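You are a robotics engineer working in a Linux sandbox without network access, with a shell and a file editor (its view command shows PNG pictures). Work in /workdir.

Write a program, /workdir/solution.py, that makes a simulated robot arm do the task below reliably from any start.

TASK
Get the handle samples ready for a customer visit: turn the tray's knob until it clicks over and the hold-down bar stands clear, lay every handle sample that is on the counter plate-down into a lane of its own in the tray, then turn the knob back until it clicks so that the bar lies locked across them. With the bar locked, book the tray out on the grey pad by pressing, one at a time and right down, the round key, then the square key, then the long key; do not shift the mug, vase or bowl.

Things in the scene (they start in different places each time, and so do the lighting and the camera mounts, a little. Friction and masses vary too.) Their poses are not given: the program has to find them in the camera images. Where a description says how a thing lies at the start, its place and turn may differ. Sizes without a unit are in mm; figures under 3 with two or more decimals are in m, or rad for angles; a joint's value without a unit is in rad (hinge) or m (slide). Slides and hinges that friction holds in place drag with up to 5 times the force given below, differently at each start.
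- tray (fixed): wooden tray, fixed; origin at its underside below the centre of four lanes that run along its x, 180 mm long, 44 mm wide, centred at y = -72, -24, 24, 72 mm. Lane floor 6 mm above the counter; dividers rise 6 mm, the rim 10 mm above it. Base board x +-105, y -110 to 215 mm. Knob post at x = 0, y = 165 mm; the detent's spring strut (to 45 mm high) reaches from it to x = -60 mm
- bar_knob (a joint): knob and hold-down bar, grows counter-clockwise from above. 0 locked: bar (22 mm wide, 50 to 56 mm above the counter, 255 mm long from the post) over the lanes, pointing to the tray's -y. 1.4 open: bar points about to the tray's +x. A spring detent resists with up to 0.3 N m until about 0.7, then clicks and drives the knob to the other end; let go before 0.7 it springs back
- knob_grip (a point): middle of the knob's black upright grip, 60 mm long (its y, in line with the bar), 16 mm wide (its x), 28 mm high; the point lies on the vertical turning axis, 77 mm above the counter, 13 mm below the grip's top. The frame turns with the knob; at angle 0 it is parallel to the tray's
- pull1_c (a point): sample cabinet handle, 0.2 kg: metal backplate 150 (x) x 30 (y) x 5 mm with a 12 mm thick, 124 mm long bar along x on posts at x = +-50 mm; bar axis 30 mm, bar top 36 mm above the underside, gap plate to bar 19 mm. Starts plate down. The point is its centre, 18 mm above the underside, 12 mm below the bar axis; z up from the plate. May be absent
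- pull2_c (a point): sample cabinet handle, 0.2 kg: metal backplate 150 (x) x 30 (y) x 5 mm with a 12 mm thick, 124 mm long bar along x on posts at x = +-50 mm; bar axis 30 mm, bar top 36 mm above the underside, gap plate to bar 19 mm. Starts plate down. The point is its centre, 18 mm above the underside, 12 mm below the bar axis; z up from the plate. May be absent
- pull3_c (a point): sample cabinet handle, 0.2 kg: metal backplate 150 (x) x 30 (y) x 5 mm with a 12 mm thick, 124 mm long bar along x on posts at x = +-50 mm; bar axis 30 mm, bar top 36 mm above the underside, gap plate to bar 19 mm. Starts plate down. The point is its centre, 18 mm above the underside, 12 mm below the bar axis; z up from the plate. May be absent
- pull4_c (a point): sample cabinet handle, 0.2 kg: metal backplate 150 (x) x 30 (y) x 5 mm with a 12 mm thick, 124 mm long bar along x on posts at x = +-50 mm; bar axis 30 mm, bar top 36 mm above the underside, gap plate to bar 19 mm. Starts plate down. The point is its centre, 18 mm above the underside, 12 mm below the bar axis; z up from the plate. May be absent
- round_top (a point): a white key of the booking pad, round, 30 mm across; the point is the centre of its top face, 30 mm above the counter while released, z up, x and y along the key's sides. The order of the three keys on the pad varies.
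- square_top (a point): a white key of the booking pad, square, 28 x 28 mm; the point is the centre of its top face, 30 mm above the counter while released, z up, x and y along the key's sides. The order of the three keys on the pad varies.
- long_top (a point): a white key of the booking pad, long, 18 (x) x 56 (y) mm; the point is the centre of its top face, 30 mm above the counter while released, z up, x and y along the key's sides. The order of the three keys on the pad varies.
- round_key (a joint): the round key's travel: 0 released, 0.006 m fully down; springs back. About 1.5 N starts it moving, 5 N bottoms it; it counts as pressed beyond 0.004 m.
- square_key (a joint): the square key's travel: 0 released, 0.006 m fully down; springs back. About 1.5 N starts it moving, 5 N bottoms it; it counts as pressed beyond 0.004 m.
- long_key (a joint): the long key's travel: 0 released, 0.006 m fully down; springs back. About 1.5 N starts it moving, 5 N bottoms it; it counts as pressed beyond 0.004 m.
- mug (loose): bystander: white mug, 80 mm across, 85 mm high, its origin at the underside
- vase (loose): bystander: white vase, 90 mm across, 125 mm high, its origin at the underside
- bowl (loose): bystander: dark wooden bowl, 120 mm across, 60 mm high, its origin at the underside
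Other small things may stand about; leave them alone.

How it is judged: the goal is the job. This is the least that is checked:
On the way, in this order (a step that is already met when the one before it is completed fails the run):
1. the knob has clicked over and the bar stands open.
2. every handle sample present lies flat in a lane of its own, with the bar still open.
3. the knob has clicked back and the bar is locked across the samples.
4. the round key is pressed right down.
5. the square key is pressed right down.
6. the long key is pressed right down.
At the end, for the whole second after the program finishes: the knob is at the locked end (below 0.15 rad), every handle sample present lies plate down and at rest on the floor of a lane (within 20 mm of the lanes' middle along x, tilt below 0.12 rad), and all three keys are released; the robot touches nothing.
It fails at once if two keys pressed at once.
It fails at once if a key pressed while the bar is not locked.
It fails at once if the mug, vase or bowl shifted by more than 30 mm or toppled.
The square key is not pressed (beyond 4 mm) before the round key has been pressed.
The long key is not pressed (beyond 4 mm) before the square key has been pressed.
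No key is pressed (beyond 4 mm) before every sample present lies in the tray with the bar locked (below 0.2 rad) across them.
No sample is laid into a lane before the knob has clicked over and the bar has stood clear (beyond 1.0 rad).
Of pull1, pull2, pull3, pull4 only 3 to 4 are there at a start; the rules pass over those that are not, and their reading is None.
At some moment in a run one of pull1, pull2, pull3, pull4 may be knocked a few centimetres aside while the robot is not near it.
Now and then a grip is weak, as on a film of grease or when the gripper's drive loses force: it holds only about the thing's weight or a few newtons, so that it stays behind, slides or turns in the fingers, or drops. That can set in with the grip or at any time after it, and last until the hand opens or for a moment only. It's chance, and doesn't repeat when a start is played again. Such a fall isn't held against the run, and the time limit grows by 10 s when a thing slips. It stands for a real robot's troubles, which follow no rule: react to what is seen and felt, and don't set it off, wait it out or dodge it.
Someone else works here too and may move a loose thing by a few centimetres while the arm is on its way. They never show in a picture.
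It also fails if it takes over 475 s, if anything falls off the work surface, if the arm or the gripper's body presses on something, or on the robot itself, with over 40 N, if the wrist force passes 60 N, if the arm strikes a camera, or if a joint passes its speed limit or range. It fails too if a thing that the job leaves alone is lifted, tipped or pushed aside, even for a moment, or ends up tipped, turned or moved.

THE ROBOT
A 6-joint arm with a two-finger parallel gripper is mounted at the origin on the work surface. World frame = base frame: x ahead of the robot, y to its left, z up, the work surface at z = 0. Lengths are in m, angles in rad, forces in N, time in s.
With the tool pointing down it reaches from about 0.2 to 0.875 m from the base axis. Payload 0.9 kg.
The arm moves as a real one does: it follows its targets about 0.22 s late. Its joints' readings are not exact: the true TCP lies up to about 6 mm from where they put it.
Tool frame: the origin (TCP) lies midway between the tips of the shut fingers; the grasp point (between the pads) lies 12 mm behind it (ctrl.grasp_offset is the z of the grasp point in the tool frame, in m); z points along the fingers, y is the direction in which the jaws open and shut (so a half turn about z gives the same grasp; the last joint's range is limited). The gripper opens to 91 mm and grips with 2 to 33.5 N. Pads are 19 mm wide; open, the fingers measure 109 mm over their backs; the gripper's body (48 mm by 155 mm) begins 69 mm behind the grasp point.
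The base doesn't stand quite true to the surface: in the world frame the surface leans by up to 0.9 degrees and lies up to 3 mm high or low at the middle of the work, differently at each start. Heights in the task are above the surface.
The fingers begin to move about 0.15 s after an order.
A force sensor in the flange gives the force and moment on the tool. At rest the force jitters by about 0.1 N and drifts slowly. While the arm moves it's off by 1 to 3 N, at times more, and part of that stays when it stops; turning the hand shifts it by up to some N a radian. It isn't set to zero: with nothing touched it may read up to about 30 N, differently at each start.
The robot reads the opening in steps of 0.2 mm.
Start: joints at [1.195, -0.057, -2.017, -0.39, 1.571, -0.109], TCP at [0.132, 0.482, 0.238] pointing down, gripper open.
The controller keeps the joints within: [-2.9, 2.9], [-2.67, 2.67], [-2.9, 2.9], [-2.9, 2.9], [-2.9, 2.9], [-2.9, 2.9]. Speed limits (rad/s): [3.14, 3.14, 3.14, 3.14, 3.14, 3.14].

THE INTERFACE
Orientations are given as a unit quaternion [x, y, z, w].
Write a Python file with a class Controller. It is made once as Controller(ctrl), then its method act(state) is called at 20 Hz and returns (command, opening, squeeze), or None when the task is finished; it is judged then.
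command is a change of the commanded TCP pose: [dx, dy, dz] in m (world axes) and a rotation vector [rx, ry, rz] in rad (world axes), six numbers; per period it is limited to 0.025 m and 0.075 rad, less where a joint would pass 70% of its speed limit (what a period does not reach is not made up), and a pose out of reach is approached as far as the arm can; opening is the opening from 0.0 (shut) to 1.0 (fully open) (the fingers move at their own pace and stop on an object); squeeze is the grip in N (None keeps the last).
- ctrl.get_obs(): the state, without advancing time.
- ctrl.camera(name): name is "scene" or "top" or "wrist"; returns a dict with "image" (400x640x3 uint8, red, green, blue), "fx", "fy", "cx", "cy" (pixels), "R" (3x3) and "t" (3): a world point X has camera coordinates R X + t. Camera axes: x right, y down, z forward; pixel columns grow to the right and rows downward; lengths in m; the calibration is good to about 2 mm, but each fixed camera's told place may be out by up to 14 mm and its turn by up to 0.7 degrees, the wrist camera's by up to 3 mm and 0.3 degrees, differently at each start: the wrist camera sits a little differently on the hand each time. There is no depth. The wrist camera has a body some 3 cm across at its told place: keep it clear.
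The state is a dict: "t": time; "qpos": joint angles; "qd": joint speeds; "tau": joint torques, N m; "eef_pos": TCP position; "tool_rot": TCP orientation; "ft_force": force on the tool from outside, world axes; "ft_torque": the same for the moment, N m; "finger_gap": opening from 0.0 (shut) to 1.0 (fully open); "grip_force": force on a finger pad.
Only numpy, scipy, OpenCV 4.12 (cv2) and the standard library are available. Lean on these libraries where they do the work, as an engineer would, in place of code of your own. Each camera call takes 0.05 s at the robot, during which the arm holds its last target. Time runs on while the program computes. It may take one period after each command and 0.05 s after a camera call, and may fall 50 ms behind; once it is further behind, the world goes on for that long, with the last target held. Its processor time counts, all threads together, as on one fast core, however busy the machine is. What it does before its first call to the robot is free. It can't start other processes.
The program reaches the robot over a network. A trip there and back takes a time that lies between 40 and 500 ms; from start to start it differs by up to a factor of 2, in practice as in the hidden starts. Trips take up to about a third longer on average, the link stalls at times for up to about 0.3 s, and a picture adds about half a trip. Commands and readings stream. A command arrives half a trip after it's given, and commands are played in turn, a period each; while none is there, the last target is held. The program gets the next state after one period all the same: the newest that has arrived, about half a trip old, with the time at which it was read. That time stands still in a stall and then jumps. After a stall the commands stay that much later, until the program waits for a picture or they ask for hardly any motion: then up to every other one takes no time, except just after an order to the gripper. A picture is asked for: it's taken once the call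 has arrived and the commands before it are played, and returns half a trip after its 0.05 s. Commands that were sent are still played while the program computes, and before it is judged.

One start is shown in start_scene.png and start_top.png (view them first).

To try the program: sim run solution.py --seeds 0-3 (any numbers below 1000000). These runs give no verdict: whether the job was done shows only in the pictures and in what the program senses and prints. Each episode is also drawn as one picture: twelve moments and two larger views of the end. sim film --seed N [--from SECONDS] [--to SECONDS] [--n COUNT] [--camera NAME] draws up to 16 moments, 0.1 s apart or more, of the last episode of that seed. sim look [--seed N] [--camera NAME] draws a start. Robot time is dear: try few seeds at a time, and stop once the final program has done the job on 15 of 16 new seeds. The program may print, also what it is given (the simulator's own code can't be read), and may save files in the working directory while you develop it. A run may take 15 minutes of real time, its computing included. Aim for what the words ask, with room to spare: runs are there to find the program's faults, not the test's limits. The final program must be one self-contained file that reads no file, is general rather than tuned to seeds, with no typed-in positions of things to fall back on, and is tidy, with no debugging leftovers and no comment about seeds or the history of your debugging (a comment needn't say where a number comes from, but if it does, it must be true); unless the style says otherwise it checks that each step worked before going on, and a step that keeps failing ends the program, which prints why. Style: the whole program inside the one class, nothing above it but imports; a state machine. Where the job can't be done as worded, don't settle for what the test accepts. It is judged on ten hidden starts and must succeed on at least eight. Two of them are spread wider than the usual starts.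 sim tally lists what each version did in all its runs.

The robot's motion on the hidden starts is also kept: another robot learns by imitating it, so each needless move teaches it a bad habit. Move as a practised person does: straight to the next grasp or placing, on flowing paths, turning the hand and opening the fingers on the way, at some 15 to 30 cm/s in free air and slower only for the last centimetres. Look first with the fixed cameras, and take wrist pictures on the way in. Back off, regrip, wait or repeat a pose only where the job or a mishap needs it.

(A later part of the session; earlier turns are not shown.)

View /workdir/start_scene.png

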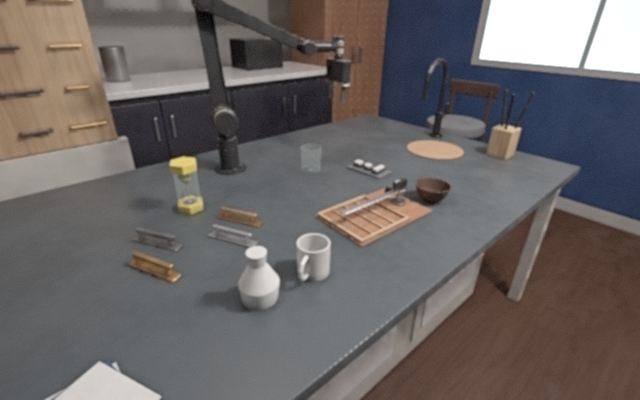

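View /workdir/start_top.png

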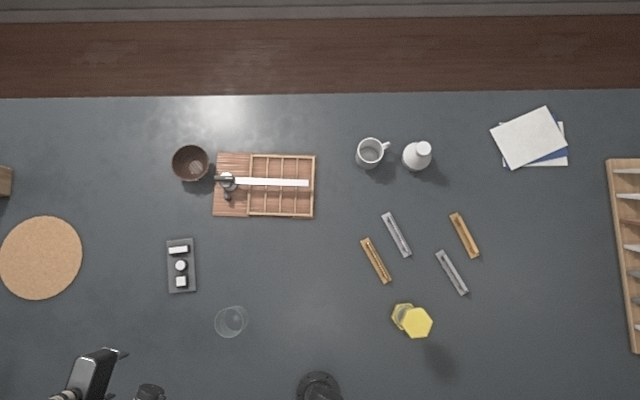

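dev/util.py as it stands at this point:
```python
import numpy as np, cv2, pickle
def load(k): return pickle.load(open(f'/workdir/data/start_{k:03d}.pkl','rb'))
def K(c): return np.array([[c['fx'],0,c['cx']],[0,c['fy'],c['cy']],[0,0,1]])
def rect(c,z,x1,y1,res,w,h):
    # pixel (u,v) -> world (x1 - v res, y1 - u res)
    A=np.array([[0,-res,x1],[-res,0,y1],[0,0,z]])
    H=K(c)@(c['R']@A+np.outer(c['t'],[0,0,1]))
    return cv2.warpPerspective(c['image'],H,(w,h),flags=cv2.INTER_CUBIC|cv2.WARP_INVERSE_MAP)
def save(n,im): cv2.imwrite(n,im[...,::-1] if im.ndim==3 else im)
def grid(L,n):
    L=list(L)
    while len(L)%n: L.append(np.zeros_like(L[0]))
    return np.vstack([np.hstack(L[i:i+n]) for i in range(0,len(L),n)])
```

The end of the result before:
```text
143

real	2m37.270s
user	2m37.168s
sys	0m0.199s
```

```bash
cd /workdir/dev; cat > st2.py <<'E'
from util import *
S=pickle.load(open('/workdir/data/stats.pkl','rb'))
np.set_printoptions(precision=3,suppress=True,linewidth=170)
for n in('tray','pad'):
    A=np.array([o[n][0] for o in S]);print(n,A.min(0),A.max(0))
for n in('vase','mug'):
    A=np.array([o[n] for o in S]);print(n,A.min(0),A.max(0))
sc=np.array([[h[3] for h in o['h']] for o in S]);print(np.sort(sc[:,2])[:10]);print(np.sort(sc[:,3]));print(np.sort(sc[:,4])[-10:])
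H=np.array([h for o in S for h in o['h'] if h[3]>.62]);print(H.min(0),H.max(0))
def boxd(h,p,lx,ly):
    c,s=np.cos(h[2]),np.sin(h[2]);d=np.array(p[:2])-h[:2];q=np.abs([c*d[0]+s*d[1],-s*d[0]+c*d[1]])-[lx,ly]
    return np.linalg.norm(np.maximum(q,0))
V=[];G=[];M=[];N=[];C=[]
for k,o in enumerate(S):
    hs=[np.array(h) for h in o['h'] if h[3]>.62]
    for h in hs:
        V.append((boxd(h,o['vase'],.024,.0775)-.022,k,np.hypot(*(h[:2]-o['vase'][:2]))))
        G.append((boxd(h,(.225,-.27),.024,.0775)-.04,k))
        M.append((boxd(h,o['mug'],.024,.0775)-.04,k,np.hypot(*(h[:2]-o['mug'][:2]))))
        for g in hs:
            if g is not h:N.append((boxd(g,h,.075,.015),k))
        # carry
        t=np.array(o['tray'][0]);a=(h[2]-t[2]+np.pi/2)%np.pi-np.pi/2
        for ly in(-.072,.072):
            e=np.array([t[0]-ly*np.sin(t[2]),t[1]+ly*np.cos(t[2]),t[2]]);s=np.array([h[0],h[1],t[2]+a])
            path=[s+(e-s)*f for f in np.linspace(0,1,30)]
            C.append((min(min(boxd(q,o['mug'],.075,.015)-.04,boxd(q,o['vase'],.075,.015)-.045,boxd(q,o['vase'],.024,.0775)-.022,boxd(q,(.225,-.27),.075,.015)-.04) for q in path),k))
for n,L in(('vase',V),('glass',G),('mug',M),('neigh',N),('carry',C)):print(n,np.array(sorted(L)[:14]).T)
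E
python3 st2.py
```

```text
tray [ 0.393 -0.103 -0.209  0.451] [0.684 0.179 0.209 0.701]
pad [ 0.36   0.248 -0.785  0.667] [0.636 0.509 0.611 0.914]
vase [ 0.657 -0.463  1.352] [ 0.834 -0.304  1.772]
mug [ 0.699 -0.295  0.973] [ 0.867 -0.136  1.949]
[0.545 0.651 0.665 0.672 0.675 0.687 0.687 0.687 0.704 0.714]
[0.326 0.334 0.337 0.337 0.341 0.345 0.346 0.349 0.352 0.352 0.354 0.355 0.358 0.358 0.363 0.363 0.364 0.367 0.368 0.368 0.368 0.371 0.371 0.372 0.374 0.375 0.375 0.375
 0.378 0.38  0.382 0.383 0.398 0.399 0.4   0.401 0.402 0.402 0.402 0.408 0.408 0.412 0.417 0.419 0.42  0.432 0.439 0.444 0.454 0.459 0.465 0.47  0.477 0.478 0.48  0.498
 0.513 0.533 0.537 0.547 0.555 0.557 0.558 0.56  0.566 0.577 0.655 0.671 0.674 0.68  0.683 0.685 0.695 0.695 0.709 0.723 0.724 0.728 0.738 0.739 0.745 0.745 0.746 0.746
 0.749 0.753 0.76  0.76  0.761 0.765 0.773 0.774 0.776 0.779 0.782 0.784 0.784 0.785 0.786 0.787 0.79  0.792 0.794 0.794 0.795 0.795 0.797 0.799 0.799 0.801 0.803 0.804
 0.804 0.806 0.807 0.807 0.808 0.811 0.811 0.814 0.815 0.82  0.822 0.824 0.828 0.829 0.831 0.832 0.833 0.834 0.836 0.842 0.843 0.849 0.852 0.853 0.86  0.865 0.866 0.876]
[0.488 0.489 0.503 0.508 0.51  0.525 0.55  0.565 0.594 0.643]
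[ 0.321 -0.538 -1.571  0.643] [ 0.663 -0.064  1.501  0.926]
vase [[ -0.007  -0.004  -0.001   0.      0.002   0.005   0.01    0.019   0.021   0.022   0.025   0.026   0.027   0.027]
 [119.    118.    100.     71.     38.    122.     46.     60.     24.     85.     13.    108.    139.     79.   ]
 [  0.093   0.096   0.102   0.102   0.102   0.105   0.112   0.115   0.124   0.124   0.118   0.125   0.119   0.129]]
glass [[  0.001   0.002   0.003   0.005   0.023   0.023   0.032   0.035   0.038   0.04    0.043   0.045   0.045   0.045]
 [109.     27.    129.    125.    126.    113.     43.     83.     40.    103.     67.    136.     96.     53.   ]]
mug [[ -0.01   -0.004   0.005   0.015   0.015   0.019   0.023   0.024   0.024   0.025   0.026   0.026   0.027   0.027]
 [ 95.     14.    138.     32.      6.     77.    100.     39.     57.     38.     61.    139.     82.     75.   ]
 [  0.109   0.109   0.126   0.12    0.136   0.128   0.135   0.134   0.127   0.143   0.131   0.123   0.146   0.138]]
neigh [[  0.015   0.015   0.036   0.044   0.044   0.046   0.047   0.049   0.049   0.049   0.049   0.049   0.049   0.049]
 [ 51.     51.     51.     26.     26.     57.     32.     96.     39.    116.      0.      0.    117.    120.   ]]
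carry [[ -0.019  -0.016  -0.015  -0.013  -0.011  -0.007  -0.007  -0.005  -0.004  -0.004  -0.003  -0.001  -0.001  -0.001]
 [ 95.      6.     95.      6.     76.    119.    119.      6.    118.    118.     93.     92.    100.    100.   ]]
```

```bash
cd /workdir/dev; cat > st3.py <<'E'
from util import *
S=pickle.load(open('/workdir/data/stats.pkl','rb'))
ks=[k for k,o in enumerate(S) if any(.53<h[3]<.68 for h in o['h'])]
print([(k,[round(float(h[3]),2) for h in S[k]['h']]) for k in ks])
def v(k):
    im=rect(load(k)['top'],.005,.85,.1,.002,400,370)
    for h in S[k]['h']:
        if .5<h[3]<.68:
            cv2.circle(im,(int((.1-h[1])/.002),int((.85-h[0])/.002)),3,(255,0,0),-1);cv2.putText(im,f'{h[3]:.2f}',(int((.1-h[1])/.002)+20,int((.85-h[0])/.002)),0,.5,(255,0,0))
    cv2.putText(im,str(k),(5,20),0,.7,(0,255,0));return im
save('../m1.png',grid([v(k) for k in ks[:20]],5))
save('../m2.png',grid([v(k) for k in (119,118,100,71,109,27,129,125,95,6,76,93)],4))
E
python3 st3.py
```

View /workdir/m1.png

View /workdir/m2.png

```text
[(2, [0.89, 0.89, 0.85, 0.56, 0.52]), (27, [0.86, 0.82, 0.8, 0.56, 0.37]), (29, [0.89, 0.88, 0.87, 0.54, 0.49]), (33, [0.88, 0.88, 0.88, 0.66, 0.38]), (37, [0.88, 0.8, 0.73, 0.57, 0.34]), (40, [0.87, 0.87, 0.84, 0.67, 0.36]), (46, [0.86, 0.83, 0.76, 0.56, 0.42]), (49, [0.89, 0.82, 0.81, 0.53, 0.3]), (51, [0.89, 0.89, 0.88, 0.85, 0.64]), (52, [0.92, 0.89, 0.54, 0.42, 0.35]), (62, [0.88, 0.87, 0.81, 0.58, 0.57]), (63, [0.89, 0.88, 0.84, 0.56, 0.35]), (66, [0.9, 0.89, 0.82, 0.67, 0.49]), (80, [0.83, 0.83, 0.65, 0.35, 0.35]), (84, [0.9, 0.83, 0.67, 0.37, 0.37]), (98, [0.91, 0.89, 0.87, 0.55, 0.36]), (109, [0.87, 0.85, 0.68, 0.4, 0.37]), (110, [0.86, 0.7, 0.67, 0.37, 0.34]), (119, [0.91, 0.9, 0.85, 0.78, 0.55]), (135, [0.87, 0.86, 0.85, 0.83, 0.59])]
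```

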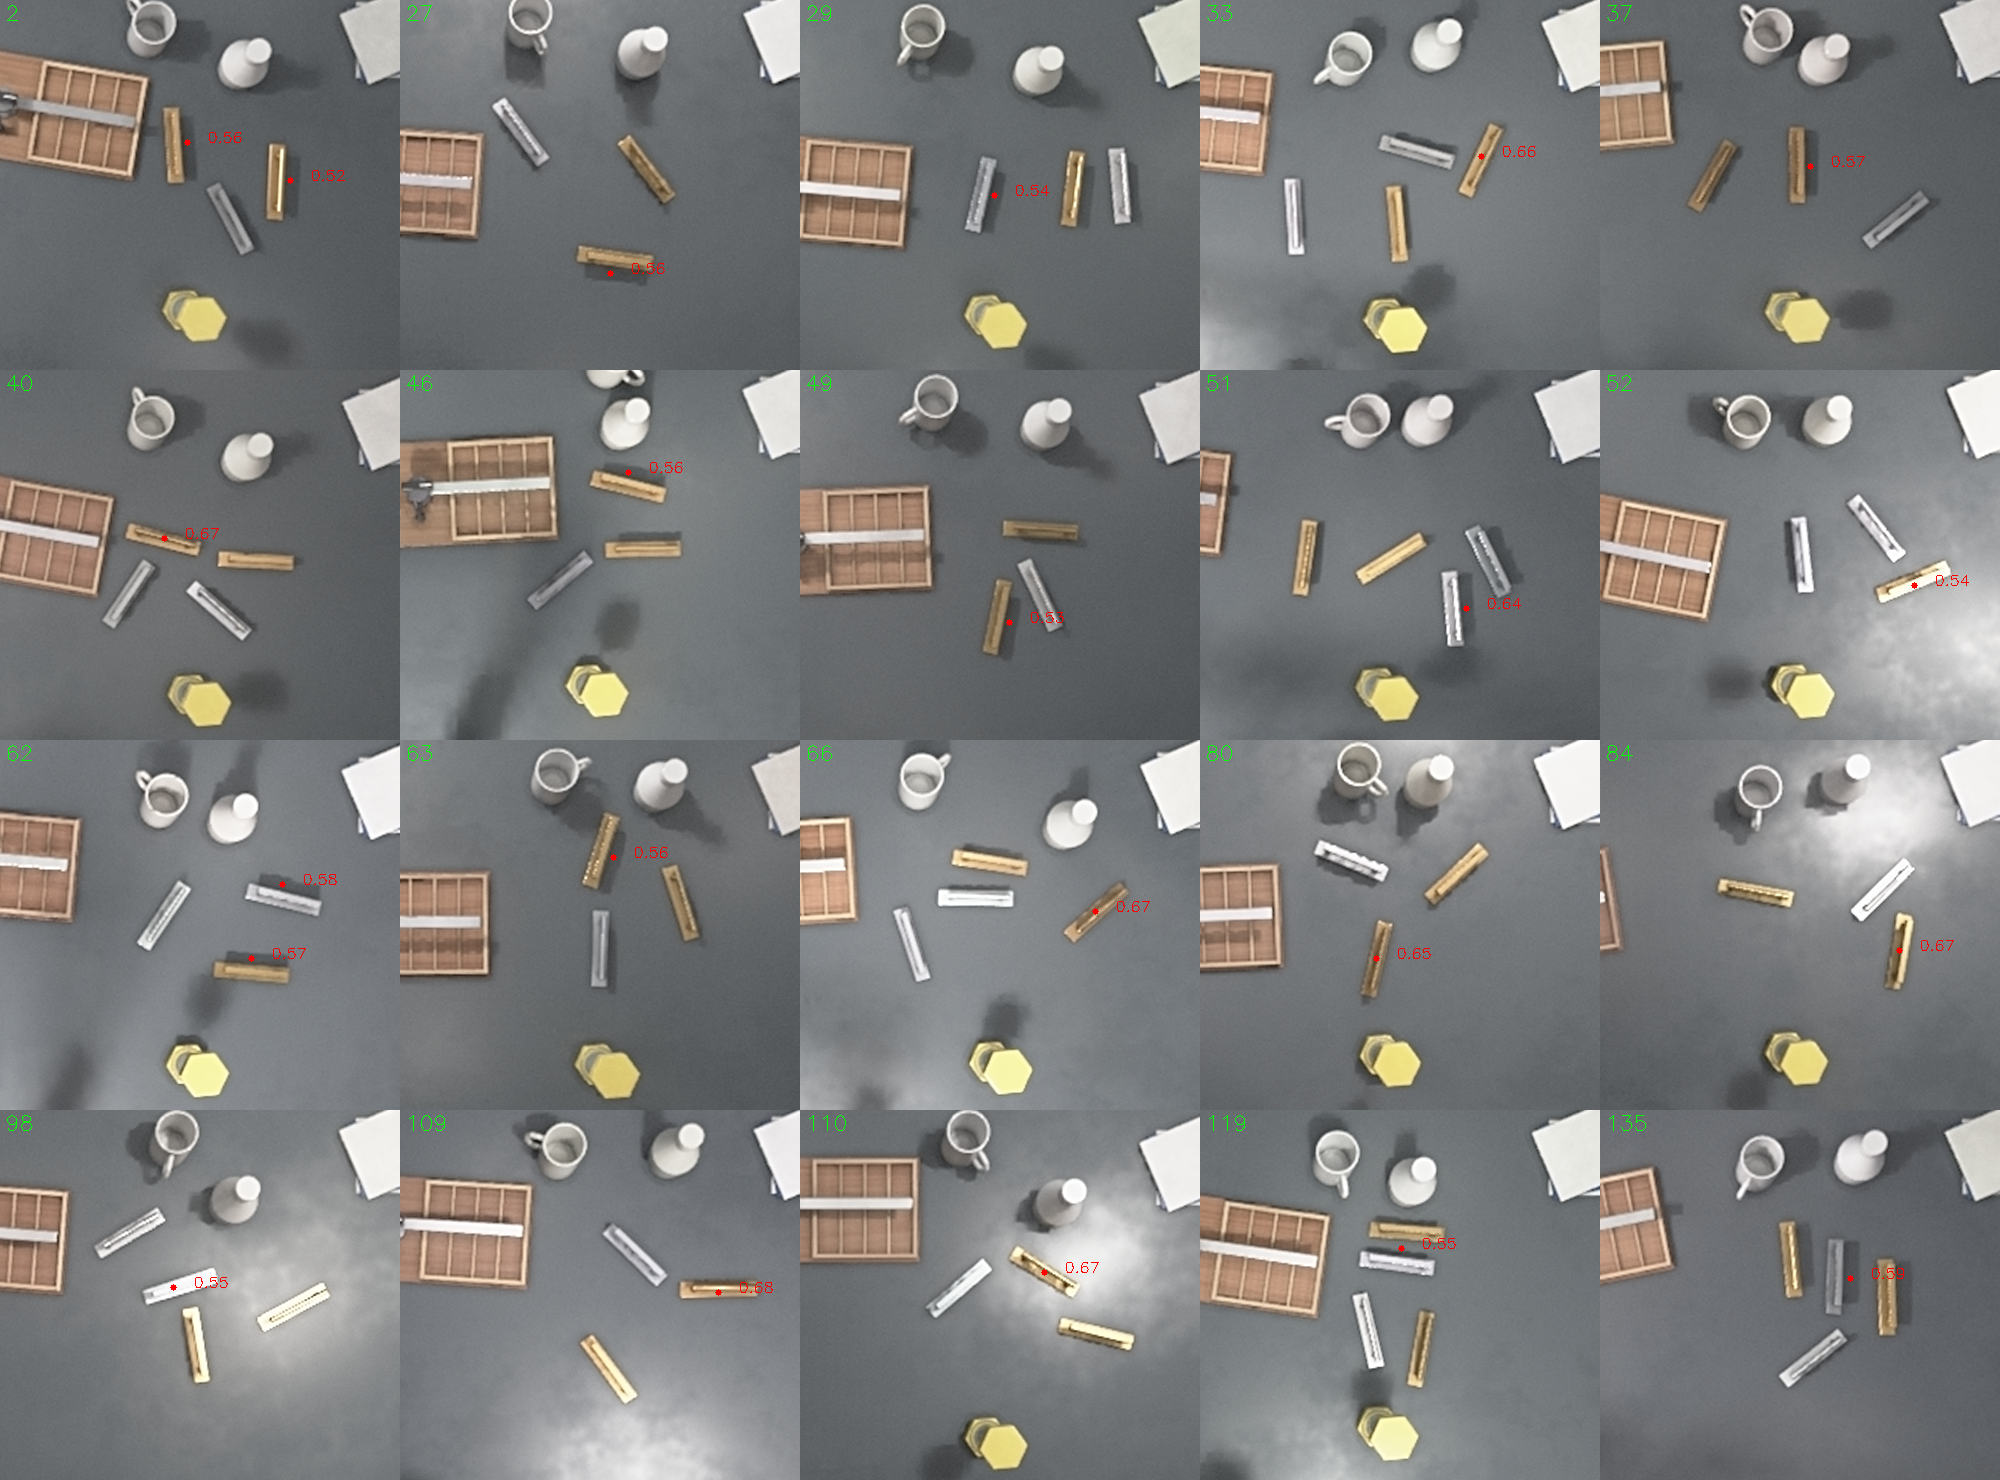

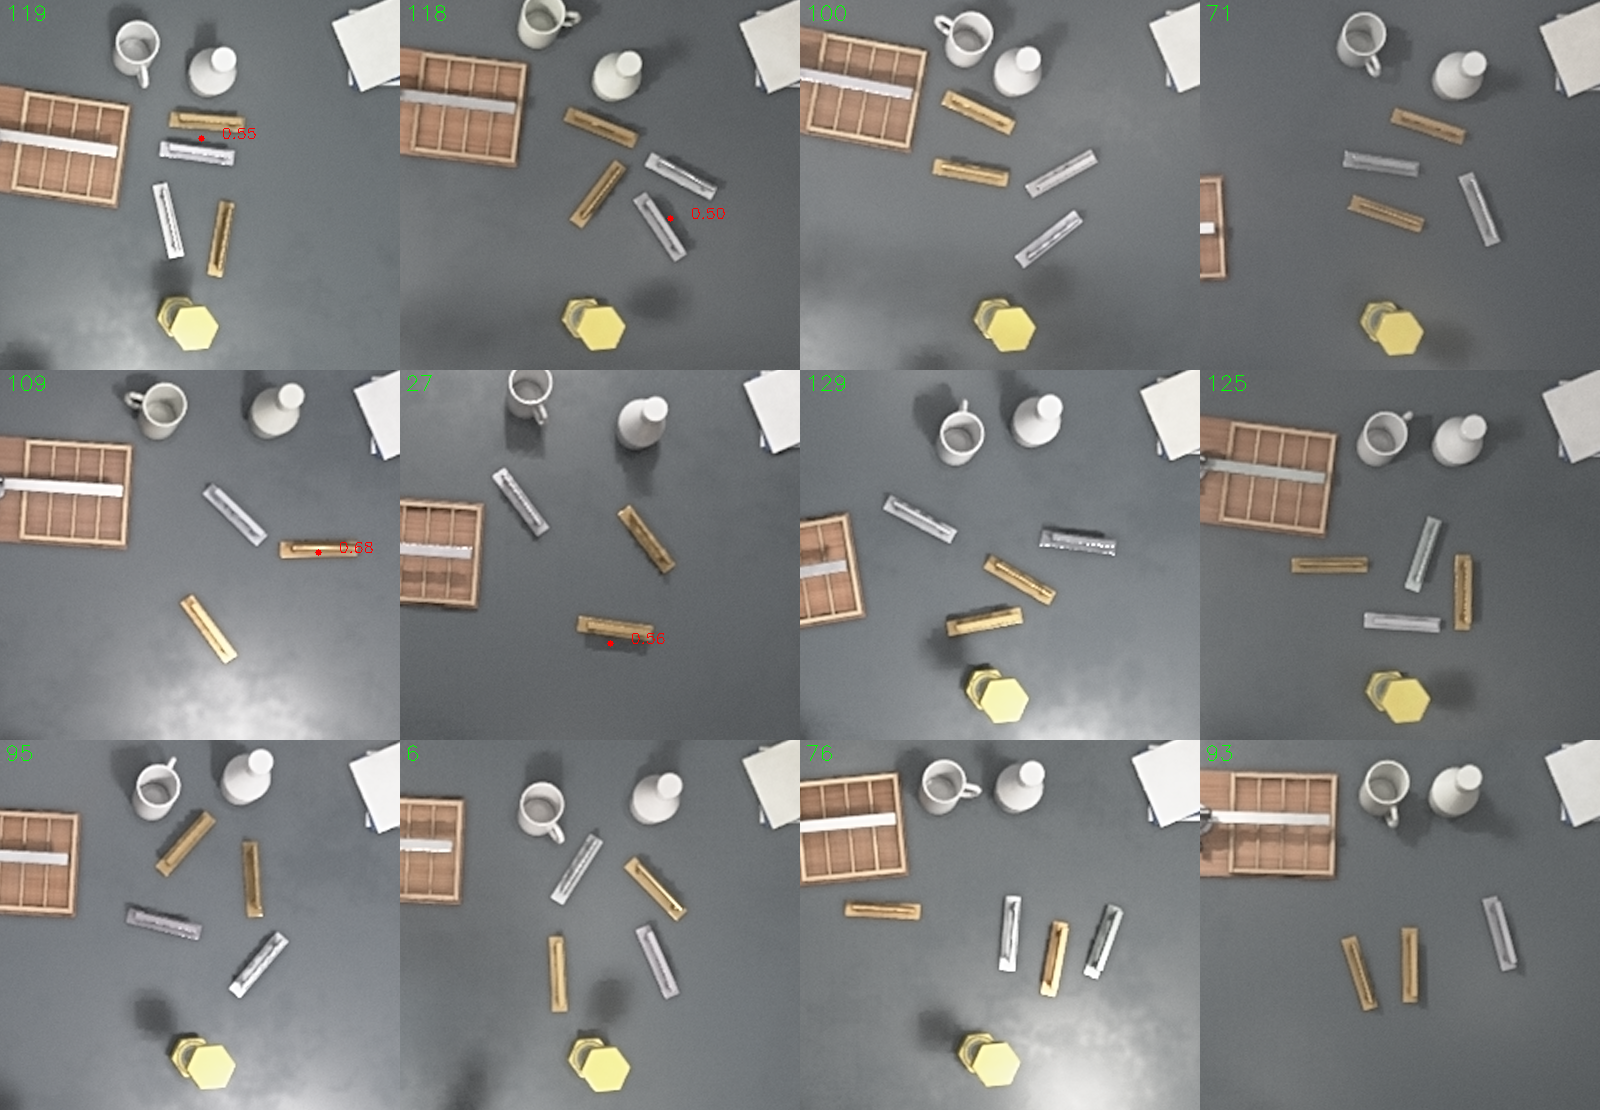

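```bash
cd /workdir/dev; cat > z1.py <<'E'
from util import *
import glob
from scipy.spatial.transform import Rotation as Ro
def zoom(im,u0,v0,w,h,s,g=1.8):
    z=cv2.resize((255*(im[v0:v0+h,u0:u0+w]/255.)**(1/g)).astype(np.uint8),None,fx=s,fy=s,interpolation=cv2.INTER_CUBIC)
    for u in range((u0+19)//20*20,u0+w,20): cv2.putText(z,str(u),(int((u-u0+.5)*s),12),0,.4,(255,255,0));cv2.line(z,(int((u-u0+.5)*s),0),(int((u-u0+.5)*s),20),(255,255,0))
    for v in range((v0+19)//20*20,v0+h,20): cv2.putText(z,str(v),(0,int((v-v0+.5)*s)),0,.4,(255,255,0));cv2.line(z,(0,int((v-v0+.5)*s)),(20,int((v-v0+.5)*s)),(255,255,0))
    return z
o,log,pics=pickle.load(open('../data/p1_0.627.pkl','rb'))
P={t:c for t,c,*_ in pics}
save('../m1.png',np.vstack([zoom(i,0,230,640,150,3) for i in(load(5)['wrist']['image'],P['h']['image'],P['pad']['image'])]))
o,log,pics=pickle.load(open('../data/p1_0.660.pkl','rb'))
P={t:c for t,c,*_ in pics}
save('../m2.png',np.hstack([zoom(P['knob2']['image'],190,0,310,290,3,1),zoom(P['pad']['image'],220,60,240,290,3,1)]))
# heights from the scene camera
d=load(38);c=d['scene'];im=cv2.resize(c['image'],None,fx=3,fy=3,interpolation=cv2.INTER_CUBIC)
S=pickle.load(open('/workdir/data/stats.pkl','rb'))[38]
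save('../m3.png',zoom(c['image'],140,90,280,240,5,1))
def ray(c,u,v): return -c['R'].T@c['t'],c['R'].T@np.array([(u-c['cx'])/c['fx'],(v-c['cy'])/c['fy'],1])
print(S['vase'],S['mug'])
E
python3 z1.py
```

View /workdir/m1.png

View /workdir/m2.png

View /workdir/m3.png

```text
(np.float64(0.705), np.float64(-0.38199999999999995), np.float32(1.5509782)) (np.float64(0.756), np.float64(-0.1509999999999999), np.float32(1.7595129))
```

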